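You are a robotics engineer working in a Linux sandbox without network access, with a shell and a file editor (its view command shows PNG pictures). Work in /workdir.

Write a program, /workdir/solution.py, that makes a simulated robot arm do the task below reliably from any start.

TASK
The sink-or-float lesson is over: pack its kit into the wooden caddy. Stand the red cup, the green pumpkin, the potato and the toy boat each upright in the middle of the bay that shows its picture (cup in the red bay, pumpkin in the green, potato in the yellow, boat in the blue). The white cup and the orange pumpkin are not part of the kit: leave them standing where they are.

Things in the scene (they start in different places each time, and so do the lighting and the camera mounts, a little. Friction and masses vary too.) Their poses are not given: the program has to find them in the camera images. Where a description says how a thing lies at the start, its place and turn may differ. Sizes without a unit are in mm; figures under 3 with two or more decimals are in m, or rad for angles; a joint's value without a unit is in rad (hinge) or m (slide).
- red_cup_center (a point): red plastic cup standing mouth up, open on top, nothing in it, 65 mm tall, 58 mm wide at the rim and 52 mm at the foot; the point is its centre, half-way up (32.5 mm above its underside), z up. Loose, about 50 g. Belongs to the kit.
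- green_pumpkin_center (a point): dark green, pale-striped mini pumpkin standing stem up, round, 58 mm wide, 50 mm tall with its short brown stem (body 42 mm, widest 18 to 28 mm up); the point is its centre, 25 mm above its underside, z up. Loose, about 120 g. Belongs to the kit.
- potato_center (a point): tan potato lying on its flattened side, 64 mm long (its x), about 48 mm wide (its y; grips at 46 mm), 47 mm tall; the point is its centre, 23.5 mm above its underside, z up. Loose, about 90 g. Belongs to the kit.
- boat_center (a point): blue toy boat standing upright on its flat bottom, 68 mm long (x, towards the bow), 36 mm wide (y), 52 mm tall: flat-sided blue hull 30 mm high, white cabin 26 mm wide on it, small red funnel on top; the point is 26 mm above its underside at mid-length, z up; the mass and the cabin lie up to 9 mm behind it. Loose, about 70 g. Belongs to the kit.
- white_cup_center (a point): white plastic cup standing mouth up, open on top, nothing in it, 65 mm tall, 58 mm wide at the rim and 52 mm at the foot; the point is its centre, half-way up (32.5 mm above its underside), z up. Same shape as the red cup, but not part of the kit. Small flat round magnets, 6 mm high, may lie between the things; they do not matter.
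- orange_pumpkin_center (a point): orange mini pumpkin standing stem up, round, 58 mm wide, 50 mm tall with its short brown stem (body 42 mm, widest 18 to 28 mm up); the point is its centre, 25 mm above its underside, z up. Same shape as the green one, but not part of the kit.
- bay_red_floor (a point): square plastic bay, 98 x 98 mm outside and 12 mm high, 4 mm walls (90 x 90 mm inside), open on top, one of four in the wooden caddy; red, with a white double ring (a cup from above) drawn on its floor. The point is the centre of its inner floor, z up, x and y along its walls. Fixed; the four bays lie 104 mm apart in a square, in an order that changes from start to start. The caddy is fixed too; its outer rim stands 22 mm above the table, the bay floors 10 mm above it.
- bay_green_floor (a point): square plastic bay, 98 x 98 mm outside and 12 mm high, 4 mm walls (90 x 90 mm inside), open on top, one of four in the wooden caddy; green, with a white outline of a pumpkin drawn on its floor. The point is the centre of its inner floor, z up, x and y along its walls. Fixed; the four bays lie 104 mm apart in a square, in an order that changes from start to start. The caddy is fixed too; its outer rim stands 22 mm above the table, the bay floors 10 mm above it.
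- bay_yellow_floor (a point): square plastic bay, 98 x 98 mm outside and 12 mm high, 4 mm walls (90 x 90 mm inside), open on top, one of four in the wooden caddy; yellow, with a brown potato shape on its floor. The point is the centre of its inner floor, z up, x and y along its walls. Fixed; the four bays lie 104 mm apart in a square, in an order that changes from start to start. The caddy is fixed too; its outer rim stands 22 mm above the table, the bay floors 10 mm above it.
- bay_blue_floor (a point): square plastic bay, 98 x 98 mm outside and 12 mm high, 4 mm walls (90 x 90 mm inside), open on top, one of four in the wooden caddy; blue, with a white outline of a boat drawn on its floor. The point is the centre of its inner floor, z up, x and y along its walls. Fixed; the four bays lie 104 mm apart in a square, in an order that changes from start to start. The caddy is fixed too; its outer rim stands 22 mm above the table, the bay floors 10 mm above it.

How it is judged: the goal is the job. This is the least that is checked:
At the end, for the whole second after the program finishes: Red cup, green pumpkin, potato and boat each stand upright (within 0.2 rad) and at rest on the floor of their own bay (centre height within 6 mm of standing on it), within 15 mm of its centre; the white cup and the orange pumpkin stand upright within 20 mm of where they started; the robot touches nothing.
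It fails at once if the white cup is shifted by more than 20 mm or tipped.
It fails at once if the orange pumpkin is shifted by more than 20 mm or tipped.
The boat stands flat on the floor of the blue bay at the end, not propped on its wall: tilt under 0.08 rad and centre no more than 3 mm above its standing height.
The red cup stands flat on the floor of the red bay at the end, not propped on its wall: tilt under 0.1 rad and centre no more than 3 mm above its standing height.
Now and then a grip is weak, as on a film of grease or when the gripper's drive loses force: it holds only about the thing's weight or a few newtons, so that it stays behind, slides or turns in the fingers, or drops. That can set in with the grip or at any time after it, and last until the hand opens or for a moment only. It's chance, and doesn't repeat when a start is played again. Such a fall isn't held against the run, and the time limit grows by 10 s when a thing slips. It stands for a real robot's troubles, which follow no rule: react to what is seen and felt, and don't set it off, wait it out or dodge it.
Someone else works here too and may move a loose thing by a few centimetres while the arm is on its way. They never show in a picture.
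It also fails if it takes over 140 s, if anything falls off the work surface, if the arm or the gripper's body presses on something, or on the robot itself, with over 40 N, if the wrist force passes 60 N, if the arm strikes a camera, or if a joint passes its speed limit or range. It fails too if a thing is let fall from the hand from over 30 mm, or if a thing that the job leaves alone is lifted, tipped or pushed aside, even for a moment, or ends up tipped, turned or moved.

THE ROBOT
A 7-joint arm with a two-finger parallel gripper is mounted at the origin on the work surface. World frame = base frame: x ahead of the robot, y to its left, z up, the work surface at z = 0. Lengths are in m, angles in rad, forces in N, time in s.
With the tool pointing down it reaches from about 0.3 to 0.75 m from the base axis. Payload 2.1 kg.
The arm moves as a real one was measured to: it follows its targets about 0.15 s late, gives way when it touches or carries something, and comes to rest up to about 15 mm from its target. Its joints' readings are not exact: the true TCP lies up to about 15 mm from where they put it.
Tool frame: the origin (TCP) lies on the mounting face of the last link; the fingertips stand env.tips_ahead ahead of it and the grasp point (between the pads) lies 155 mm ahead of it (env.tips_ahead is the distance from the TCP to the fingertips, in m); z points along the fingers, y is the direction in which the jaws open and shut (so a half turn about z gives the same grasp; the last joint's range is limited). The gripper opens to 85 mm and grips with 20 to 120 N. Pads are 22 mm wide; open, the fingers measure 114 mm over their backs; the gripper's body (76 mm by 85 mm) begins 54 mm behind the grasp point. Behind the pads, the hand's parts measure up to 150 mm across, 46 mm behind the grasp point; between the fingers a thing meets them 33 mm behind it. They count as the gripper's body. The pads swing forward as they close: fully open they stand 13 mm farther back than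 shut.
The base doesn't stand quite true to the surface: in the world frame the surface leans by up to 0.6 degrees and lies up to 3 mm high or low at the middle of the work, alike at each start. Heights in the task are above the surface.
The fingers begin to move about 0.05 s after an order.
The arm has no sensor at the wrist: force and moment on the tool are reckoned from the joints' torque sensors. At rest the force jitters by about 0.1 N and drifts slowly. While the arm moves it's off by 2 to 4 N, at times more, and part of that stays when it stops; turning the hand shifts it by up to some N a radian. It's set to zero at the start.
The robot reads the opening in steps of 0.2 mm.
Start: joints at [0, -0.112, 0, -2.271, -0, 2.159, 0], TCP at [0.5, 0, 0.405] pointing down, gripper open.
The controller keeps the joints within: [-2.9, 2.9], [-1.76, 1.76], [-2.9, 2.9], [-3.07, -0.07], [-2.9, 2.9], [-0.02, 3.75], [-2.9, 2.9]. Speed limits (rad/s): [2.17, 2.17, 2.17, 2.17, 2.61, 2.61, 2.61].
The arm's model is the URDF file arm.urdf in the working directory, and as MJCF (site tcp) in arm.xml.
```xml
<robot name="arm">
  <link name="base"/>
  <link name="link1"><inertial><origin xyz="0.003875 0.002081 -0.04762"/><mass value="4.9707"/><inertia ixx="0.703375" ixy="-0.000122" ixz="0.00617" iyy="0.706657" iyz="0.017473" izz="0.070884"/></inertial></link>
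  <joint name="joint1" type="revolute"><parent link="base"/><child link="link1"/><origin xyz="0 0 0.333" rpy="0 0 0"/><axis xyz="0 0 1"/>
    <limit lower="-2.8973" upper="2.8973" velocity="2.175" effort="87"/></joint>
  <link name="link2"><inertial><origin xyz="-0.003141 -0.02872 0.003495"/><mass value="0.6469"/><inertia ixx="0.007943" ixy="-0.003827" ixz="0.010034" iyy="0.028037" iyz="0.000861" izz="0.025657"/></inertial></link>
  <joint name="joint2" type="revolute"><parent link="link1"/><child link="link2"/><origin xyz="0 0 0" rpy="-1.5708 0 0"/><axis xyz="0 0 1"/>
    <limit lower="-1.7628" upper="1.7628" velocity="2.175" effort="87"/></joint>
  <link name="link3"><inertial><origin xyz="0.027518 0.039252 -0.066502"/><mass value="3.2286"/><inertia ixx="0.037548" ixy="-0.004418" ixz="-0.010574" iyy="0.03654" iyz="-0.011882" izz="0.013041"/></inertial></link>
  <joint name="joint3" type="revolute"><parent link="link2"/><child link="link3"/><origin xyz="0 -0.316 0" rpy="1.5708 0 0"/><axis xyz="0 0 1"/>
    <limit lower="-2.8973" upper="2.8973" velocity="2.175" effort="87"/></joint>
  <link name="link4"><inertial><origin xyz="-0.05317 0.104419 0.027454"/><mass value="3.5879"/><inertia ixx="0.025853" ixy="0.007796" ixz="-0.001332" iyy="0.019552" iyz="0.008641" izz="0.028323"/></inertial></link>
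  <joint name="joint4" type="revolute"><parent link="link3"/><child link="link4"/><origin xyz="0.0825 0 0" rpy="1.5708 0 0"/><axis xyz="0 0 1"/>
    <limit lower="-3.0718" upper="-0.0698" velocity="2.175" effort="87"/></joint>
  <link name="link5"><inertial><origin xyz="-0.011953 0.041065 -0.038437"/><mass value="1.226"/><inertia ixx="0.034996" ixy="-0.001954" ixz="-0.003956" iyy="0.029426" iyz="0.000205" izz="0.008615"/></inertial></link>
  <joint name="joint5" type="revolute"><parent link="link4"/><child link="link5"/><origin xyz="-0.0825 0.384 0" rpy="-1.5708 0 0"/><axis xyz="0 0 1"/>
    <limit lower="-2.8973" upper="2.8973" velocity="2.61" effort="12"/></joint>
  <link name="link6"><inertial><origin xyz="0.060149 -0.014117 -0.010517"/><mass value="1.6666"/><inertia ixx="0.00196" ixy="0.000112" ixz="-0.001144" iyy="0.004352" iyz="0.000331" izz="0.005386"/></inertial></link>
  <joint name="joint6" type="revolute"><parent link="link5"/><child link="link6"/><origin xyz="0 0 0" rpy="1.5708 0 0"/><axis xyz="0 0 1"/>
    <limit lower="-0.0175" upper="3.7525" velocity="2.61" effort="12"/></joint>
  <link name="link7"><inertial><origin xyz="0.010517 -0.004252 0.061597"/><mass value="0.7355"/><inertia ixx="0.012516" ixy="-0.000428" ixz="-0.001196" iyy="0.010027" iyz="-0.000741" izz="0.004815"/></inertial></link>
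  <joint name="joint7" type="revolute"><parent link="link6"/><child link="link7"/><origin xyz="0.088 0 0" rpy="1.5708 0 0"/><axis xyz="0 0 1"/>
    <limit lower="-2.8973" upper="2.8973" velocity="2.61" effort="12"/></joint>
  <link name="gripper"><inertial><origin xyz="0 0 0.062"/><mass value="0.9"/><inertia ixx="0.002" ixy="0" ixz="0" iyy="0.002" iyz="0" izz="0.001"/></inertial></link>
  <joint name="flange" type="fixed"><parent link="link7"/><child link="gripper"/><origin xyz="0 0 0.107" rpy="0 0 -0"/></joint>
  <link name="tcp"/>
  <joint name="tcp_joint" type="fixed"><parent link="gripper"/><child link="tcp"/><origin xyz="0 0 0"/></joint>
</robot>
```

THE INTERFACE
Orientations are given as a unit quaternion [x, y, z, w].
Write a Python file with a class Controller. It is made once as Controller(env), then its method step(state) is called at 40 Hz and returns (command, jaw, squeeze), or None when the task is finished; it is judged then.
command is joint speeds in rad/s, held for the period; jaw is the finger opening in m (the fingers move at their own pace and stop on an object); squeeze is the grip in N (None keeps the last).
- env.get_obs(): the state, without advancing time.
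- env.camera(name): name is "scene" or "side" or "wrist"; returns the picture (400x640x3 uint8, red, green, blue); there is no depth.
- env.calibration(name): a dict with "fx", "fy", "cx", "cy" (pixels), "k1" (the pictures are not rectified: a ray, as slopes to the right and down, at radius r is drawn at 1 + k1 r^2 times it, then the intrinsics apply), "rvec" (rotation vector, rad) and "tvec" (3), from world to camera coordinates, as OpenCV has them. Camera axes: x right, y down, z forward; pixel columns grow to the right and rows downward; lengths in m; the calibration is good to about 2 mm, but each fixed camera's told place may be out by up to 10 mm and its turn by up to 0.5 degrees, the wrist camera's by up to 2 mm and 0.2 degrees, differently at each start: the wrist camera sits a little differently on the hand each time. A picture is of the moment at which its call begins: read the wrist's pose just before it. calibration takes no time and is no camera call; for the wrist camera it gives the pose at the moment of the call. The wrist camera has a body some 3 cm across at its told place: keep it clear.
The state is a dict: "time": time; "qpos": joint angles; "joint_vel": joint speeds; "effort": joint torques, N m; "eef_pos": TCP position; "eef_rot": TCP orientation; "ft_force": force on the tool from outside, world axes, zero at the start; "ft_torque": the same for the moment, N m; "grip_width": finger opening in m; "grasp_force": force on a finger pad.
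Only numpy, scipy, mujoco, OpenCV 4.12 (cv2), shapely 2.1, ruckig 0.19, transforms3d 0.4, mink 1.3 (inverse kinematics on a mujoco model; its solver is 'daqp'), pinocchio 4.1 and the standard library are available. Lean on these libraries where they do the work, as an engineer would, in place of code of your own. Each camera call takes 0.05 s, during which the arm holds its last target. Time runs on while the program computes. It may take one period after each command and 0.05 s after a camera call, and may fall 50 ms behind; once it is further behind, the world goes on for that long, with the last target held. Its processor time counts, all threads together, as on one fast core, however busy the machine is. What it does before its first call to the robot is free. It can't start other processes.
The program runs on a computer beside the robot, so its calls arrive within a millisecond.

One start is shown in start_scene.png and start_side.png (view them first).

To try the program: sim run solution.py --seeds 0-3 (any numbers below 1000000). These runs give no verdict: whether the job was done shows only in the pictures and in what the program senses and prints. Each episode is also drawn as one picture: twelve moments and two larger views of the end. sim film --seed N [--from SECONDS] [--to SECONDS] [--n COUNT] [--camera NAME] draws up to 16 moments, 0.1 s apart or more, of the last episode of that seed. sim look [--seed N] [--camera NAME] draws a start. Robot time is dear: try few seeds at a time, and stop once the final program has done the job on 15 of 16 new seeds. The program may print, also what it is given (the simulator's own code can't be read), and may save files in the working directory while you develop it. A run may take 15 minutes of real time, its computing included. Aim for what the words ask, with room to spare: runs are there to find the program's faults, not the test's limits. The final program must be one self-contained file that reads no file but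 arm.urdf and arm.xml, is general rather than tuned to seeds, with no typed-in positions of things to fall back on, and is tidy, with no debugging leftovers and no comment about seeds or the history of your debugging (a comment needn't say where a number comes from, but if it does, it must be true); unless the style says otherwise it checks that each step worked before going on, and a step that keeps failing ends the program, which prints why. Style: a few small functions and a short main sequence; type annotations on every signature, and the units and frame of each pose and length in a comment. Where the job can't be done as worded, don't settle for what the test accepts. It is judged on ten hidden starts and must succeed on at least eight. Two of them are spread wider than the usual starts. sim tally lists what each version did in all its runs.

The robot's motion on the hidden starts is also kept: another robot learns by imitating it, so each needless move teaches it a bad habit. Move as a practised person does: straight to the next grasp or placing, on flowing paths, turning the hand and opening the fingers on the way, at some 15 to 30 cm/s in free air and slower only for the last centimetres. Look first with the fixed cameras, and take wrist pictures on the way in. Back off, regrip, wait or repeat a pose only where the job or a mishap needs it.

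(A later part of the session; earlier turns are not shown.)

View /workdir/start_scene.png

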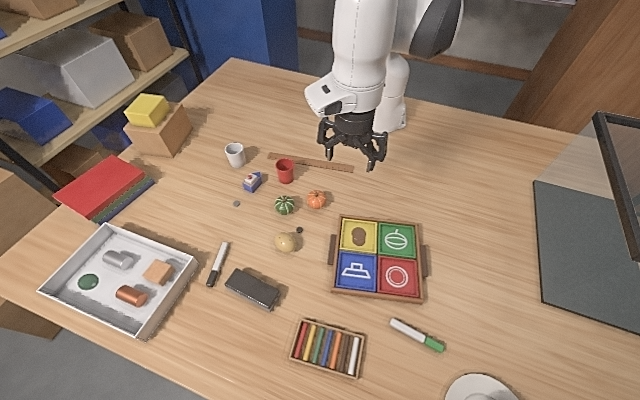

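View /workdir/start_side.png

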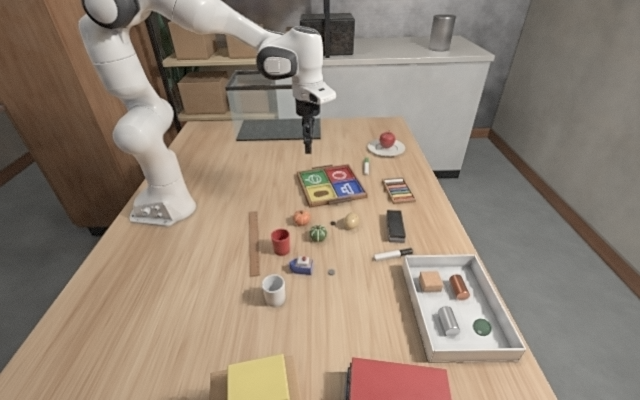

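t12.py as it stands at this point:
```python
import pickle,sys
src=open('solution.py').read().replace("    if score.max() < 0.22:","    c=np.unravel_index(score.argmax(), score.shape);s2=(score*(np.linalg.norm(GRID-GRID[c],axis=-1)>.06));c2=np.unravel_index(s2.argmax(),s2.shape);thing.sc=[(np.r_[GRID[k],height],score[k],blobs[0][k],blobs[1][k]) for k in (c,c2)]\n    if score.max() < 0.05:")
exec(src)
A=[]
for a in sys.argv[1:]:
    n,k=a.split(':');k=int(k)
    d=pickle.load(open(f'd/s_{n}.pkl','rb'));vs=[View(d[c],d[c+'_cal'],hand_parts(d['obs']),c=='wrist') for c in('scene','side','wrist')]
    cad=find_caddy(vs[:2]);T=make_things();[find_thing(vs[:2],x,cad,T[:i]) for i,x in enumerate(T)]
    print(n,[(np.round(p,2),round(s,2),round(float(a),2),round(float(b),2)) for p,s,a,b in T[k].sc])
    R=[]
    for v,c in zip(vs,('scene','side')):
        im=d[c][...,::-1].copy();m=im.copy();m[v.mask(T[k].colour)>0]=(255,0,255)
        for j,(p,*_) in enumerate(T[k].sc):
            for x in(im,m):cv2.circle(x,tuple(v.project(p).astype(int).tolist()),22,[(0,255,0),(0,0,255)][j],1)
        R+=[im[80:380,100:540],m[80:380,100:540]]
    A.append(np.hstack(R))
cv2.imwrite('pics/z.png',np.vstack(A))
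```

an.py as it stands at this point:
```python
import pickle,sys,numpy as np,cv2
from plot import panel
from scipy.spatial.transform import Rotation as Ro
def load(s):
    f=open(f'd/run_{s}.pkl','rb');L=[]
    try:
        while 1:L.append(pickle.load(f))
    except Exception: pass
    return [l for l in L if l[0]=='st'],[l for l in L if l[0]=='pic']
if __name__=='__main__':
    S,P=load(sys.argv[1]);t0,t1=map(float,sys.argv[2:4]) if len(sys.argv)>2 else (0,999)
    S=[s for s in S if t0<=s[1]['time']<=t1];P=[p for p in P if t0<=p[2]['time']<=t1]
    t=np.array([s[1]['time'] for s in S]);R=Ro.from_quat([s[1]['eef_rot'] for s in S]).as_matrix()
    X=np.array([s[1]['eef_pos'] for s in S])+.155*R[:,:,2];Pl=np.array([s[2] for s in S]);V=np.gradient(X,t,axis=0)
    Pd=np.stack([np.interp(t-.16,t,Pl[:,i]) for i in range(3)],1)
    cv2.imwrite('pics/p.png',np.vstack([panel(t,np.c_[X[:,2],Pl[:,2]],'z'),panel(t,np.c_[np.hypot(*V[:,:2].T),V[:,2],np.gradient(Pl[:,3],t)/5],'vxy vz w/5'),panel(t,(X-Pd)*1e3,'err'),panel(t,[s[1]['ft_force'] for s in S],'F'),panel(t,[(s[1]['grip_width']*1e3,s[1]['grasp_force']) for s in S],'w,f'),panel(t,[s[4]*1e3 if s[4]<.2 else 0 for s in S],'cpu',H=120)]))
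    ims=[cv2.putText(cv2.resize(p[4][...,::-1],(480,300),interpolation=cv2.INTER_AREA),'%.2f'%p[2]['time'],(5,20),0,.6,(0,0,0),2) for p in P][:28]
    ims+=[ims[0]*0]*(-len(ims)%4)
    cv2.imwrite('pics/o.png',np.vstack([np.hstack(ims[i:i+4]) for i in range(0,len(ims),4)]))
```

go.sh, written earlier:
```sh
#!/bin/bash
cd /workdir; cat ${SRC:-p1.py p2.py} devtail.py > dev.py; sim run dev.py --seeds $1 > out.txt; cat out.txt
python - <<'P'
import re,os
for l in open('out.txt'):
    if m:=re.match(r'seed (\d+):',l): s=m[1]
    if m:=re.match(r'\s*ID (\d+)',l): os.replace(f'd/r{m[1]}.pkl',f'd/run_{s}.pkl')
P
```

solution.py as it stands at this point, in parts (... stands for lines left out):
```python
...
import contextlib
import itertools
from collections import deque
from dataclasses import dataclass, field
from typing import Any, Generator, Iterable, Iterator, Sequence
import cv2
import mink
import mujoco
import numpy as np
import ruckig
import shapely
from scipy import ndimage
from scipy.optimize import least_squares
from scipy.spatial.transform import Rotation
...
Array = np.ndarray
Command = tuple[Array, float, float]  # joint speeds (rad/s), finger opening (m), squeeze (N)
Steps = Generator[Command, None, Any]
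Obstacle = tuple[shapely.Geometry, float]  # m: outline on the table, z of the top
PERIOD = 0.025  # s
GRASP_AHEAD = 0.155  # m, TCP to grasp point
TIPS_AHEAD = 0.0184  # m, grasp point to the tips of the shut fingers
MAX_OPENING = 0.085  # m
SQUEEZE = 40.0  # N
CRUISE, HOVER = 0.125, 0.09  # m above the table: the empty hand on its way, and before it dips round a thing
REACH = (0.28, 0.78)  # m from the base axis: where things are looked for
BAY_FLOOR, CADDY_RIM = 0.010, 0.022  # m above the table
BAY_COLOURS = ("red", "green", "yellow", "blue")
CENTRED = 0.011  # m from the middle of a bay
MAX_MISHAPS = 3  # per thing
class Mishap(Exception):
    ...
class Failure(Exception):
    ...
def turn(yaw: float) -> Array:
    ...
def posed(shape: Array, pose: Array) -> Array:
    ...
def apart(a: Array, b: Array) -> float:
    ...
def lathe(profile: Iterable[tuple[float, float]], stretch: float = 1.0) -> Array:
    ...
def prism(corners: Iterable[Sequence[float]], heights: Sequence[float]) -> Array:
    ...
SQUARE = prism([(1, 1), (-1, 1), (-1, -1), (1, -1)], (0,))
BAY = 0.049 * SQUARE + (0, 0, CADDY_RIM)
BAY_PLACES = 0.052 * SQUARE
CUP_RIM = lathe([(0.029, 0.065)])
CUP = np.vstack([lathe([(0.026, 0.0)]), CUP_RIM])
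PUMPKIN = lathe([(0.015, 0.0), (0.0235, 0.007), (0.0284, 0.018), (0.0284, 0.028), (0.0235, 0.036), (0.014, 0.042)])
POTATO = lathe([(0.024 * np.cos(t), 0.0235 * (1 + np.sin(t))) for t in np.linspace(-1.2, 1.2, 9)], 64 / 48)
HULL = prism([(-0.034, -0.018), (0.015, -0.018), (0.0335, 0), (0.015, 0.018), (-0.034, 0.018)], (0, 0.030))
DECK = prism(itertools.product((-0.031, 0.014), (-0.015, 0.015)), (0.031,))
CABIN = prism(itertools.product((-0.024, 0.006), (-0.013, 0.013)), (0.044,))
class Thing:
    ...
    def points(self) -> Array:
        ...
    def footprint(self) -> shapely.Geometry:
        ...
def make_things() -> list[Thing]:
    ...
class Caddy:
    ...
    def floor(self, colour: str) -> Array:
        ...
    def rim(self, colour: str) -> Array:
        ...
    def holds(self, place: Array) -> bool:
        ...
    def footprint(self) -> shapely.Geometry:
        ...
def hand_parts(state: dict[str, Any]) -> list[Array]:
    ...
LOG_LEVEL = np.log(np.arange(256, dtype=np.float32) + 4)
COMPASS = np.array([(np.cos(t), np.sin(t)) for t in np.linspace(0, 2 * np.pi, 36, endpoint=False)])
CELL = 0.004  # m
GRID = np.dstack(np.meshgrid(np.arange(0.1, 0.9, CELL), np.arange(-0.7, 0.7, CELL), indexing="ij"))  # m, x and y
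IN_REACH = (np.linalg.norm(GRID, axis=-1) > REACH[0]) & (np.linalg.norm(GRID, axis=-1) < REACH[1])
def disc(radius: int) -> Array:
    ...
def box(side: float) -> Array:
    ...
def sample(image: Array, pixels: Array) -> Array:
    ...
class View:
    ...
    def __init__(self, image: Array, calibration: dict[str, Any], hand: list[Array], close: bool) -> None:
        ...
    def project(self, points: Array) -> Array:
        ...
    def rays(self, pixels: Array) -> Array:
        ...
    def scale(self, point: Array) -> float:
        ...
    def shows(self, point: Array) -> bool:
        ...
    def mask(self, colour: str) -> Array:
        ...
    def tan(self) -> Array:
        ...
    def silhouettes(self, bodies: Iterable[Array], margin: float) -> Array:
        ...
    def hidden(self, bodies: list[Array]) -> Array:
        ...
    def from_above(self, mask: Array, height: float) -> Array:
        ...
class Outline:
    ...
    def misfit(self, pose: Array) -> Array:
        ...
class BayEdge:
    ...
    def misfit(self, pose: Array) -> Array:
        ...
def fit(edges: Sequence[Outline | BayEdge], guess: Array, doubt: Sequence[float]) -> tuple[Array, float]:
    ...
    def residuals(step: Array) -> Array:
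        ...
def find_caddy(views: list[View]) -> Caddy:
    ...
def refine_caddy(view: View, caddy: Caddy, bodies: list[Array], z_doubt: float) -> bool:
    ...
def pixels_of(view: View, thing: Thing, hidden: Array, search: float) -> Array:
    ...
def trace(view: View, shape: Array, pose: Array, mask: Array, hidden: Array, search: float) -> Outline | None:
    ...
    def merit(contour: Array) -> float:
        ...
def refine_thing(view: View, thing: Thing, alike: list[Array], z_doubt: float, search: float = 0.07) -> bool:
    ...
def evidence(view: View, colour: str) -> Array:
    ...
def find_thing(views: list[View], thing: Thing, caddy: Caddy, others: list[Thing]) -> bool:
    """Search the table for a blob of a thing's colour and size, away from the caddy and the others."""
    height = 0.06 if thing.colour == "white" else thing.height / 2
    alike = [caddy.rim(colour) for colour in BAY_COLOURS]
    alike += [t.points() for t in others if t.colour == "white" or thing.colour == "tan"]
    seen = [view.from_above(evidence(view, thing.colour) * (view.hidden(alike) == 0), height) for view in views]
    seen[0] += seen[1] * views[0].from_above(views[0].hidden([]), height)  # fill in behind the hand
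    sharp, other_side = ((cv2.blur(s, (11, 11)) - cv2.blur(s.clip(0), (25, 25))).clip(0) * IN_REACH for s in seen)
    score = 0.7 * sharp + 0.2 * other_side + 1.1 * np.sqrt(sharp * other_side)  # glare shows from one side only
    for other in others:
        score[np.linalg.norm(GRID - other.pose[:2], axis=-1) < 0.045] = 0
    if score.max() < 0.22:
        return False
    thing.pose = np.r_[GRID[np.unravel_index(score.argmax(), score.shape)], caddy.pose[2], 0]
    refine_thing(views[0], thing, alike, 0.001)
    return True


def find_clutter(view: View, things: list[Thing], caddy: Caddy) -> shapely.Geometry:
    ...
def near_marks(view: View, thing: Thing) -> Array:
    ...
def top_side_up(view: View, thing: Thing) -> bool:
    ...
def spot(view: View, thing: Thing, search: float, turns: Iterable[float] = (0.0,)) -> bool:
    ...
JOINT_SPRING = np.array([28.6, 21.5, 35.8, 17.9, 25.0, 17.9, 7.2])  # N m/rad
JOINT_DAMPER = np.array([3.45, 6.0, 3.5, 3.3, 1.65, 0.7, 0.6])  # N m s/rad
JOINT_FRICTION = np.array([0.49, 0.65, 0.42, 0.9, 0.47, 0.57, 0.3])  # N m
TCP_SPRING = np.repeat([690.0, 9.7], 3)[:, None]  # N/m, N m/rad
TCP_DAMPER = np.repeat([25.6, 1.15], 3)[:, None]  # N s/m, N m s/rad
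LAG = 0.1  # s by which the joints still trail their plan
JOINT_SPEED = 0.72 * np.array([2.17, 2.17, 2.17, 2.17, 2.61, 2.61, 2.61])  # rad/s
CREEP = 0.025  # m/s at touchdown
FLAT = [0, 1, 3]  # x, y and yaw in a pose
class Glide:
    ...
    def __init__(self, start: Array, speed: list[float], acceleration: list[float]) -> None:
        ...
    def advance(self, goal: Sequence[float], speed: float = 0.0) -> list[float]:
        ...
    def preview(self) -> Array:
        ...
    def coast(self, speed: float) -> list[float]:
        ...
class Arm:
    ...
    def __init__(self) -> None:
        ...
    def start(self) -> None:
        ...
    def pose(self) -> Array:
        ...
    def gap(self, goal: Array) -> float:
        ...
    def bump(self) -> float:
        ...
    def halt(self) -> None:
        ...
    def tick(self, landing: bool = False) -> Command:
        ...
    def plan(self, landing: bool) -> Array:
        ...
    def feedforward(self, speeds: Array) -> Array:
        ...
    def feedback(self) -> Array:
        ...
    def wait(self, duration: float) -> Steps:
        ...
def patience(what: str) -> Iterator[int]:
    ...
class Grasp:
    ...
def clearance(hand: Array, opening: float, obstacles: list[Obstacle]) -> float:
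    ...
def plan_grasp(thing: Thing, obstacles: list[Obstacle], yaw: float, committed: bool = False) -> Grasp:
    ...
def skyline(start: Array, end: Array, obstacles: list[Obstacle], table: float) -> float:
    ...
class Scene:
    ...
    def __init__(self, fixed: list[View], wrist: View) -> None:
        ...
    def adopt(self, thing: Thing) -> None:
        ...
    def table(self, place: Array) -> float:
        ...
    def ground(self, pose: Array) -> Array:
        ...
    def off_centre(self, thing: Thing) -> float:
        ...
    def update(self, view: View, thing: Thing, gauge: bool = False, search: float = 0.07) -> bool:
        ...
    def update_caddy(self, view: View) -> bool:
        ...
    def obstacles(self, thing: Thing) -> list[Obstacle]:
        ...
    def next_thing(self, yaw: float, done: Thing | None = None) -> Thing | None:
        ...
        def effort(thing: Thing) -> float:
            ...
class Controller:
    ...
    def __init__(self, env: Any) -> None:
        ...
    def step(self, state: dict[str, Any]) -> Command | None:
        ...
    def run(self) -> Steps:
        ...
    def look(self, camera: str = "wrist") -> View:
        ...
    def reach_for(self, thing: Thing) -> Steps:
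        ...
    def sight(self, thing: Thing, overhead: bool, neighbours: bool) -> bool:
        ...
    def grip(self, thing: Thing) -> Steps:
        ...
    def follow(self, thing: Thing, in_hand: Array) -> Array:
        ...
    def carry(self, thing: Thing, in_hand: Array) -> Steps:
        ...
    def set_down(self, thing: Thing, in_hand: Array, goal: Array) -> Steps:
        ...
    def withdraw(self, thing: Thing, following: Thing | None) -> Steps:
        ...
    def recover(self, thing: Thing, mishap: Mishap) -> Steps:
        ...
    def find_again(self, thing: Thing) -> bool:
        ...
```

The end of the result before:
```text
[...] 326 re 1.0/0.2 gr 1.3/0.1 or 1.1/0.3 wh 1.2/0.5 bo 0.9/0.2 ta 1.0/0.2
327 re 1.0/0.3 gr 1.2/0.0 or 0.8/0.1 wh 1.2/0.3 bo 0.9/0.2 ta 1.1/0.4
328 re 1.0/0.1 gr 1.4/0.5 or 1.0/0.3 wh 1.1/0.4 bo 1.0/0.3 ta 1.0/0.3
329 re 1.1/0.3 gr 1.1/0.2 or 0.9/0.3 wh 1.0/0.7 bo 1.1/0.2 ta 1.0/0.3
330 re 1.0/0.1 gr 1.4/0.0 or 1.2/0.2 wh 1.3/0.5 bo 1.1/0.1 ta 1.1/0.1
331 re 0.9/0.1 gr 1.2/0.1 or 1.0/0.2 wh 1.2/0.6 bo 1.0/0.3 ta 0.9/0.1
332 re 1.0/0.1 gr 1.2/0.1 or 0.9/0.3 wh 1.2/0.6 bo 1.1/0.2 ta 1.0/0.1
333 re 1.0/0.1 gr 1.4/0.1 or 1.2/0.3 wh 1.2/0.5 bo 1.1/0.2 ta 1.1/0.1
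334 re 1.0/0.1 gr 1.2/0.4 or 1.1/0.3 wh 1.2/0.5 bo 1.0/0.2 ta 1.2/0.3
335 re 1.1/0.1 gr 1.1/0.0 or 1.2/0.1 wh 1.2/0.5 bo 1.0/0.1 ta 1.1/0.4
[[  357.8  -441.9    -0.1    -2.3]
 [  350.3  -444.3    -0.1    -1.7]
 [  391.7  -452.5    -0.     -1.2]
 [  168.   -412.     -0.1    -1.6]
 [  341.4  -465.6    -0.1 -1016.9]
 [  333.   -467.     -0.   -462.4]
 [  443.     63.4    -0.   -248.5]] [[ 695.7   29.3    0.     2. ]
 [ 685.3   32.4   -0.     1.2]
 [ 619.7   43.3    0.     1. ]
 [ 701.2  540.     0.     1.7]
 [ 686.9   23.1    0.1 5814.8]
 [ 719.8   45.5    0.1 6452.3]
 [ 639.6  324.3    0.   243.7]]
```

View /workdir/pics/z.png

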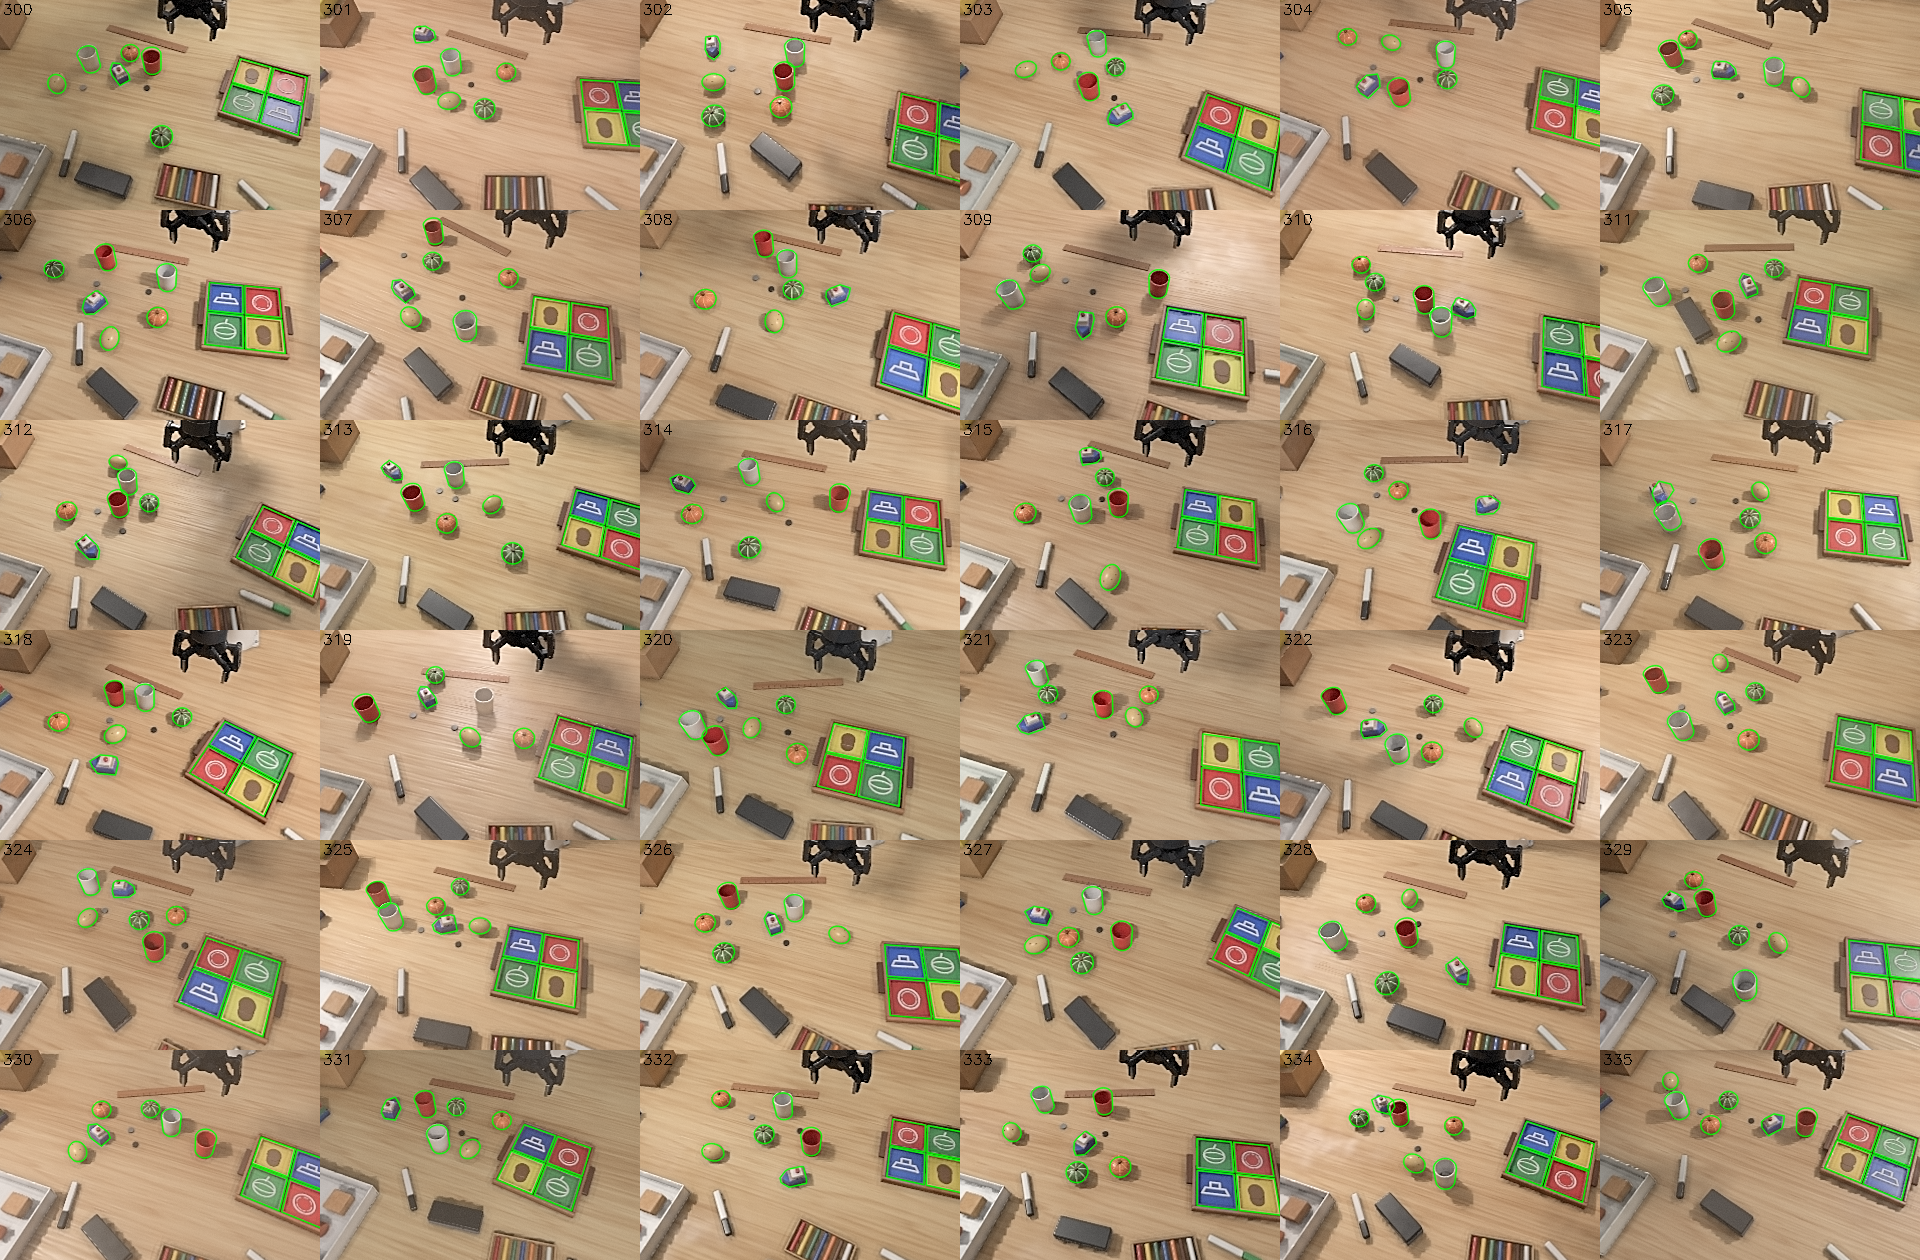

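```bash
cd /workdir; python - <<'E'
s=open('solution.py').read()
old=s[s.index("    for other in others:\n        score["):s.index("    if score.max() < 0.22")]
s=s.replace(old,'''    nearest = np.min([np.linalg.norm(GRID - t.pose[:2], axis=-1) for t in others] or [np.inf], 0)  # m
    score *= nearest > 0.045
    if thing.colour == "white":  # the room has much else that is white, but not among the loose things
        score /= 1 + (nearest / 0.4) ** 4
''')
open('solution.py','w').write(s)
E
timeout 600 python t9.py > t9.txt; python - <<'E'
import re
R={}
for l in open('t9.txt'):
    for k,b,a,c in re.findall(r'([a-z]{2})(!?) ([\d.]+)/([\d.]+)',l): R.setdefault(k,[]).append((round(float(c)/float(a),2),l[:3]+b,a))
for k in R: print(k,sorted(R[k])[::-1][:5],min(x[2] for x in R[k]))
E
tail -14 t9.txt;  timeout 100 python t12.py 319:3 310:3 317:3 317:4 313:4
```

View /workdir/pics/z.png

```text
re [(0.55, '138', '1.1'), (0.44, '111', '0.9'), (0.4, '319', '1.0'), (0.4, '007', '1.0'), (0.4, '003', '1.0')] 0.8
gr [(0.45, '118', '1.1'), (0.42, '309', '1.2'), (0.4, '119', '1.0'), (0.36, '328', '1.4'), (0.33, '334', '1.2')] 0.5
or [(0.67, '138', '0.9'), (0.55, '321', '1.1'), (0.5, '133', '0.6'), (0.37, '305', '0.8'), (0.37, '128', '0.8')] 0.6
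wh [(0.8, '319', '0.5'), (0.75, '131!', '0.8'), (0.55, '122', '1.1'), (0.5, '130', '1.2'), (0.5, '103', '0.4')] 0.4
bo [(0.7, '135', '1.0'), (0.67, '313', '0.9'), (0.62, '128', '0.8'), (0.5, '010', '0.4'), (0.44, '103', '0.9')] 0.4
ta [(0.45, '306', '1.1'), (0.43, '300', '0.7'), (0.42, '319', '1.2'), (0.36, '335', '1.1'), (0.36, '327', '1.1')] 0.6
335 re 1.1/0.1 gr 1.1/0.0 or 1.2/0.1 wh 1.2/0.2 bo 1.0/0.1 ta 1.1/0.4
[[  357.8  -465.5    -0.1    -2.3]
 [  312.9  -498.2    -0.1    -2.4]
 [  290.5  -493.8    -0.     -1.4]
 [  371.2  -412.     -0.1    -1.7]
 [  316.7  -465.6    -0.1 -1490.8]
 [  323.4  -475.3    -0.   -976.2]
 [  420.2    48.     -0.   -254. ]] [[ 705.9   51.2    0.     2. ]
 [ 685.3   38.2   -0.     1.7]
 [ 673.1   43.3    0.1    2. ]
 [ 706.2  -15.8    0.1    1.7]
 [ 688.7   23.1    0.1 5903.9]
 [ 719.8   45.5    0.1 6649.6]
 [ 639.6  344.6    0.   253.2]]
Traceback (most recent call last):
  File "/workdir/t12.py", line 8, in <module>
    cad=find_caddy(vs[:2]);T=make_things();[find_thing(vs[:2],x,cad,T[:i]) for i,x in enumerate(T)]
                                            ~~~~~~~~~~^^^^^^^^^^^^^^^^^^^^
  File "<string>", line 465, in find_thing
NameError: name 'blobs' is not defined
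```

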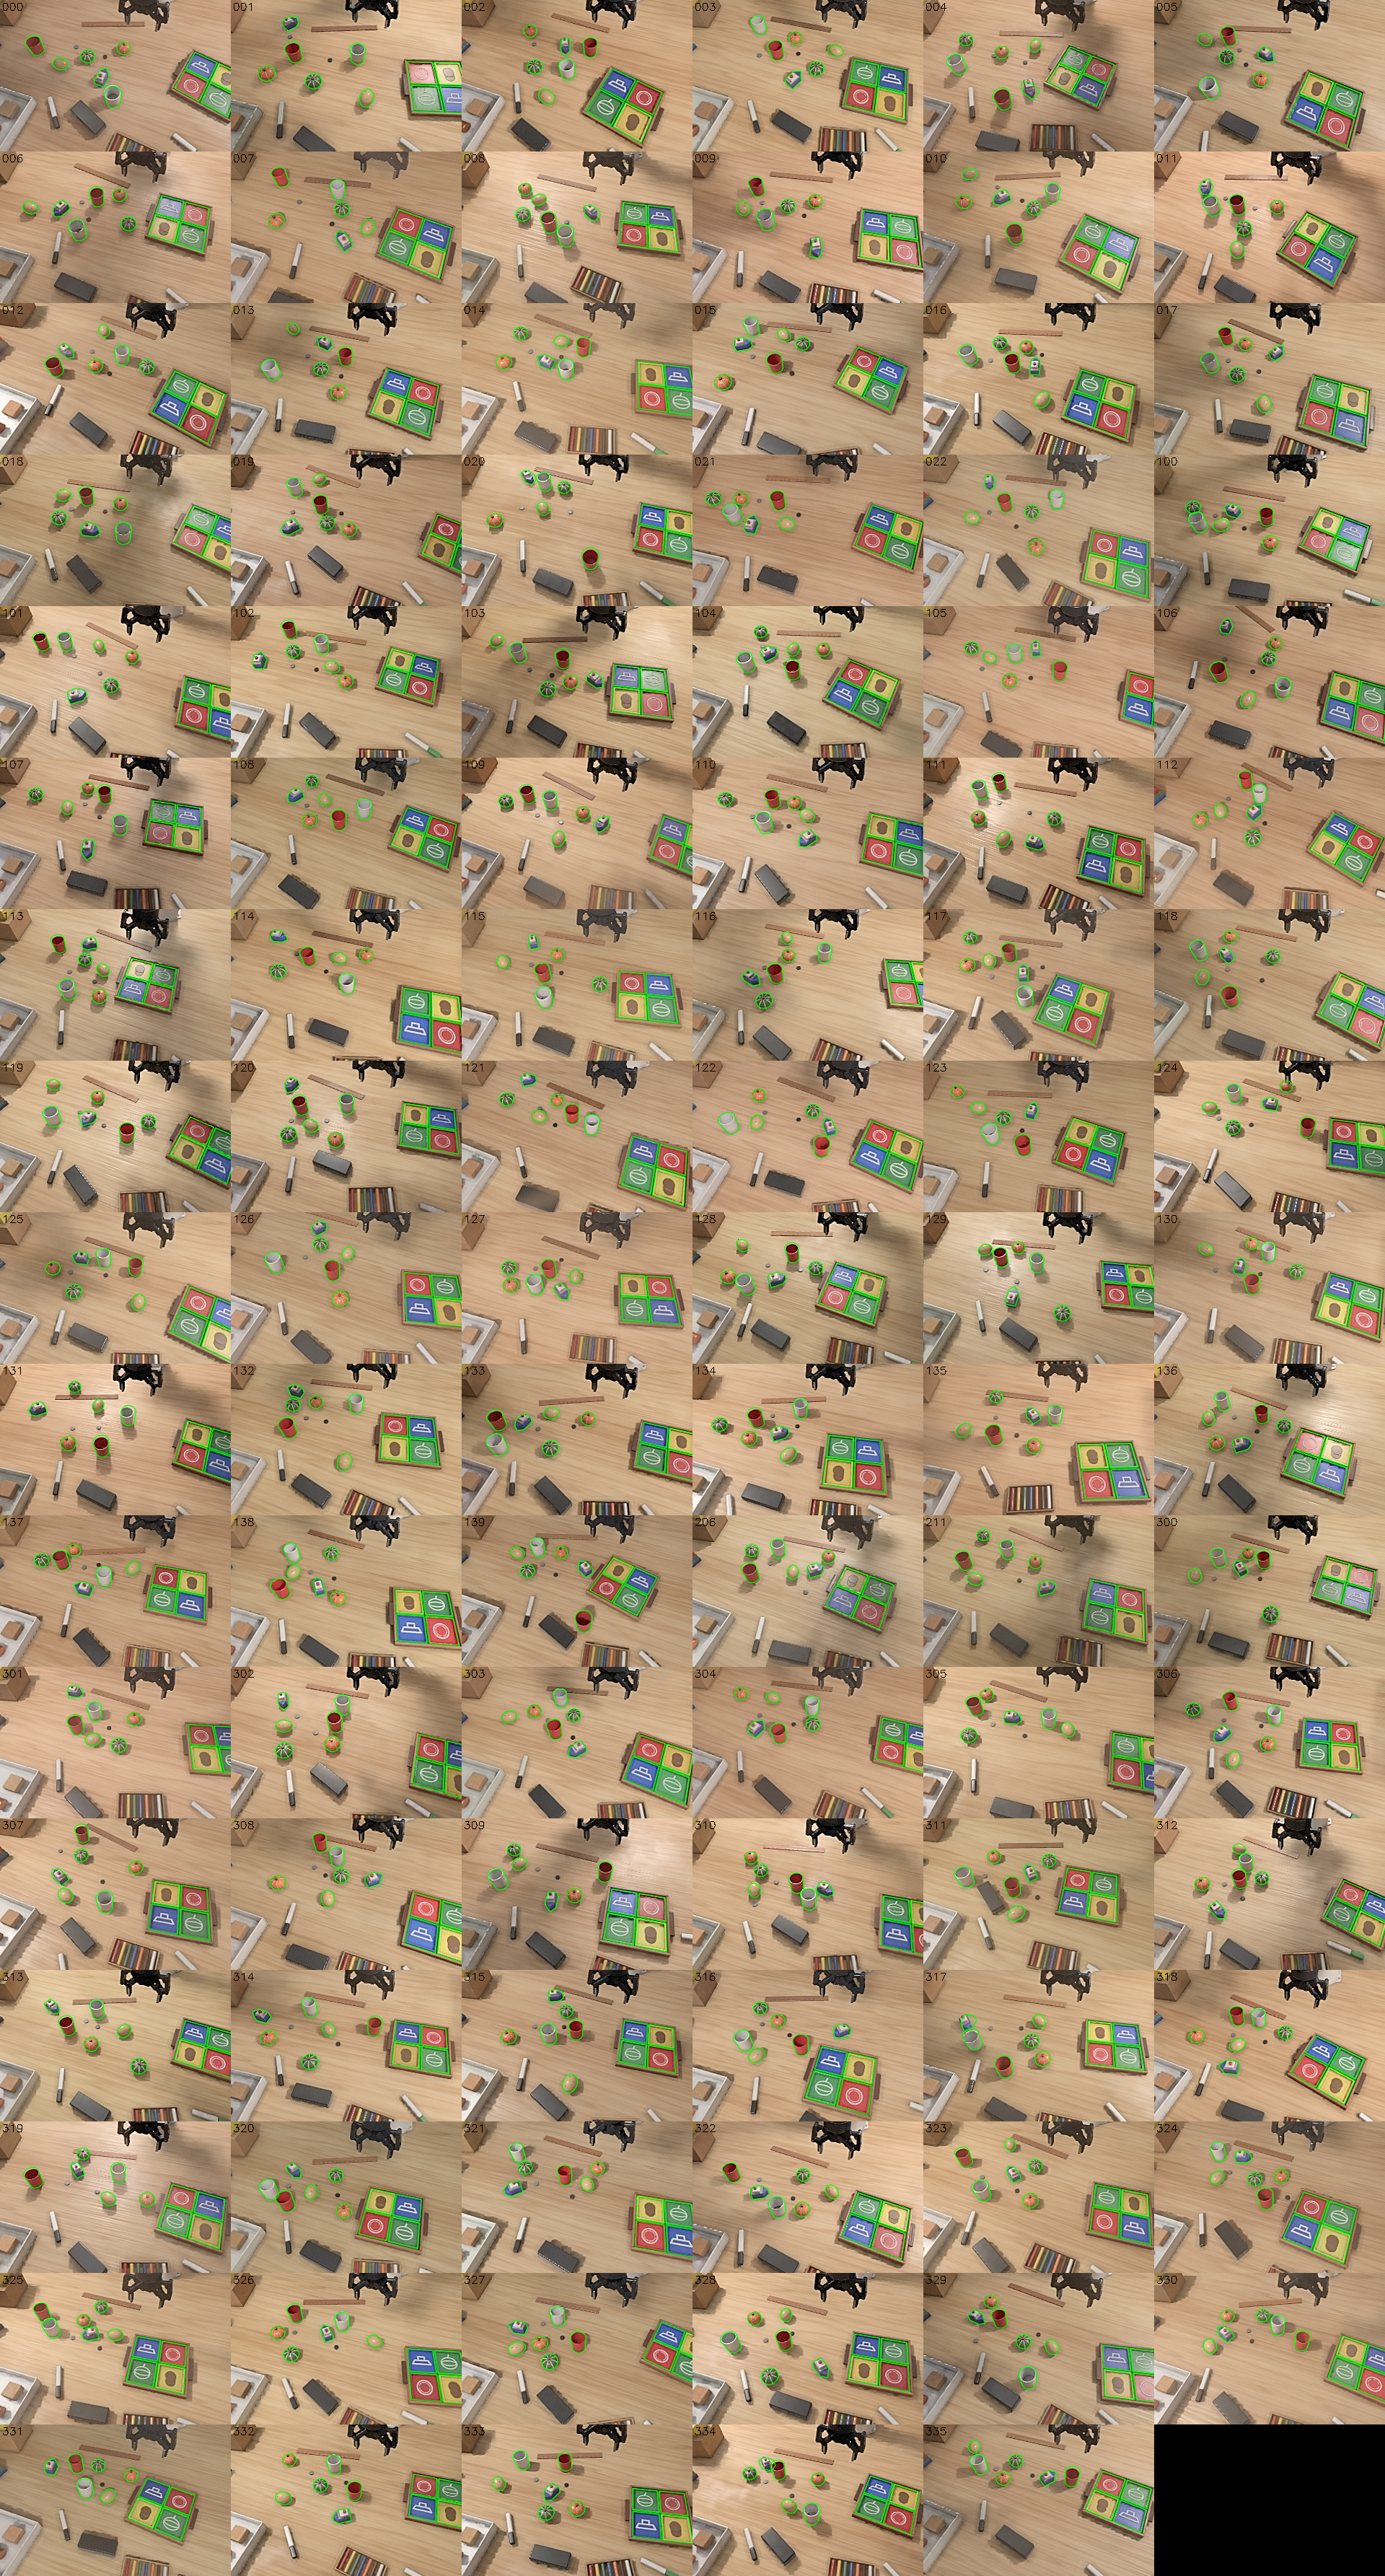

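```bash
cd /workdir; awk 'length>120{print FNR}' solution.py; timeout 2000 ./go.sh 211,317 | grep -v -e printed -e ID; timeout 100 python an.py 317
```

View /workdir/pics/o.png

```text
seed 211: ran (32.05 s, 0.2 s of it while the program computed)
  peaks (forces smoothed over 0.04 s; joint_speed as a share of its limit): {'wrist_N': 7.93, 'joint_speed': 0.48}; upsets: ['red_cup was moved 22 mm at 6.9 s']
    5.3 boat clr 62 inhand [ -6.4 -31.7] yaw -1.02 dz 0.2 off 3.1
    13.3 potato clr 29 inhand [ -0.4 -33.9] yaw -1.49 dz -2.3 off 3.9
    21.8 red cup clr 100 inhand [  0.9 -53.1] yaw -1.47 dz -2.6 off 3.2
    30.4 green pumpkin clr 100 inhand [ -0.1 -31. ] yaw -1.47 dz -4.9 off 0.7
    The kit is packed.
seed 317: ran (27.52 s, 0.23 s of it while the program computed)
  peaks (forces smoothed over 0.04 s; joint_speed as a share of its limit): {'wrist_N': 12.65, 'joint_speed': 0.73}; upsets: ['red_cup was moved 32 mm at 0.8 s']
    5.8 green pumpkin clr 18 inhand [  0.3 -33. ] yaw 0.00 dz -1.8 off 1.1
    11.8 red cup clr 58 inhand [  0.3 -54.9] yaw 0.00 dz -0.1 off 5.8
    17.1 potato clr 97 inhand [ -0.1 -31.8] yaw 1.30 dz 0.1 off 2.7
    25.9 boat clr 76 inhand [  5.4 -30.7] yaw 0.85 dz -0.6 off 2.8
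    The kit is packed.
seed 211 drawn, picture: /workdir/pics/film_168_211.png
seed 317 drawn, picture: /workdir/pics/film_168_317.png
2 run
```

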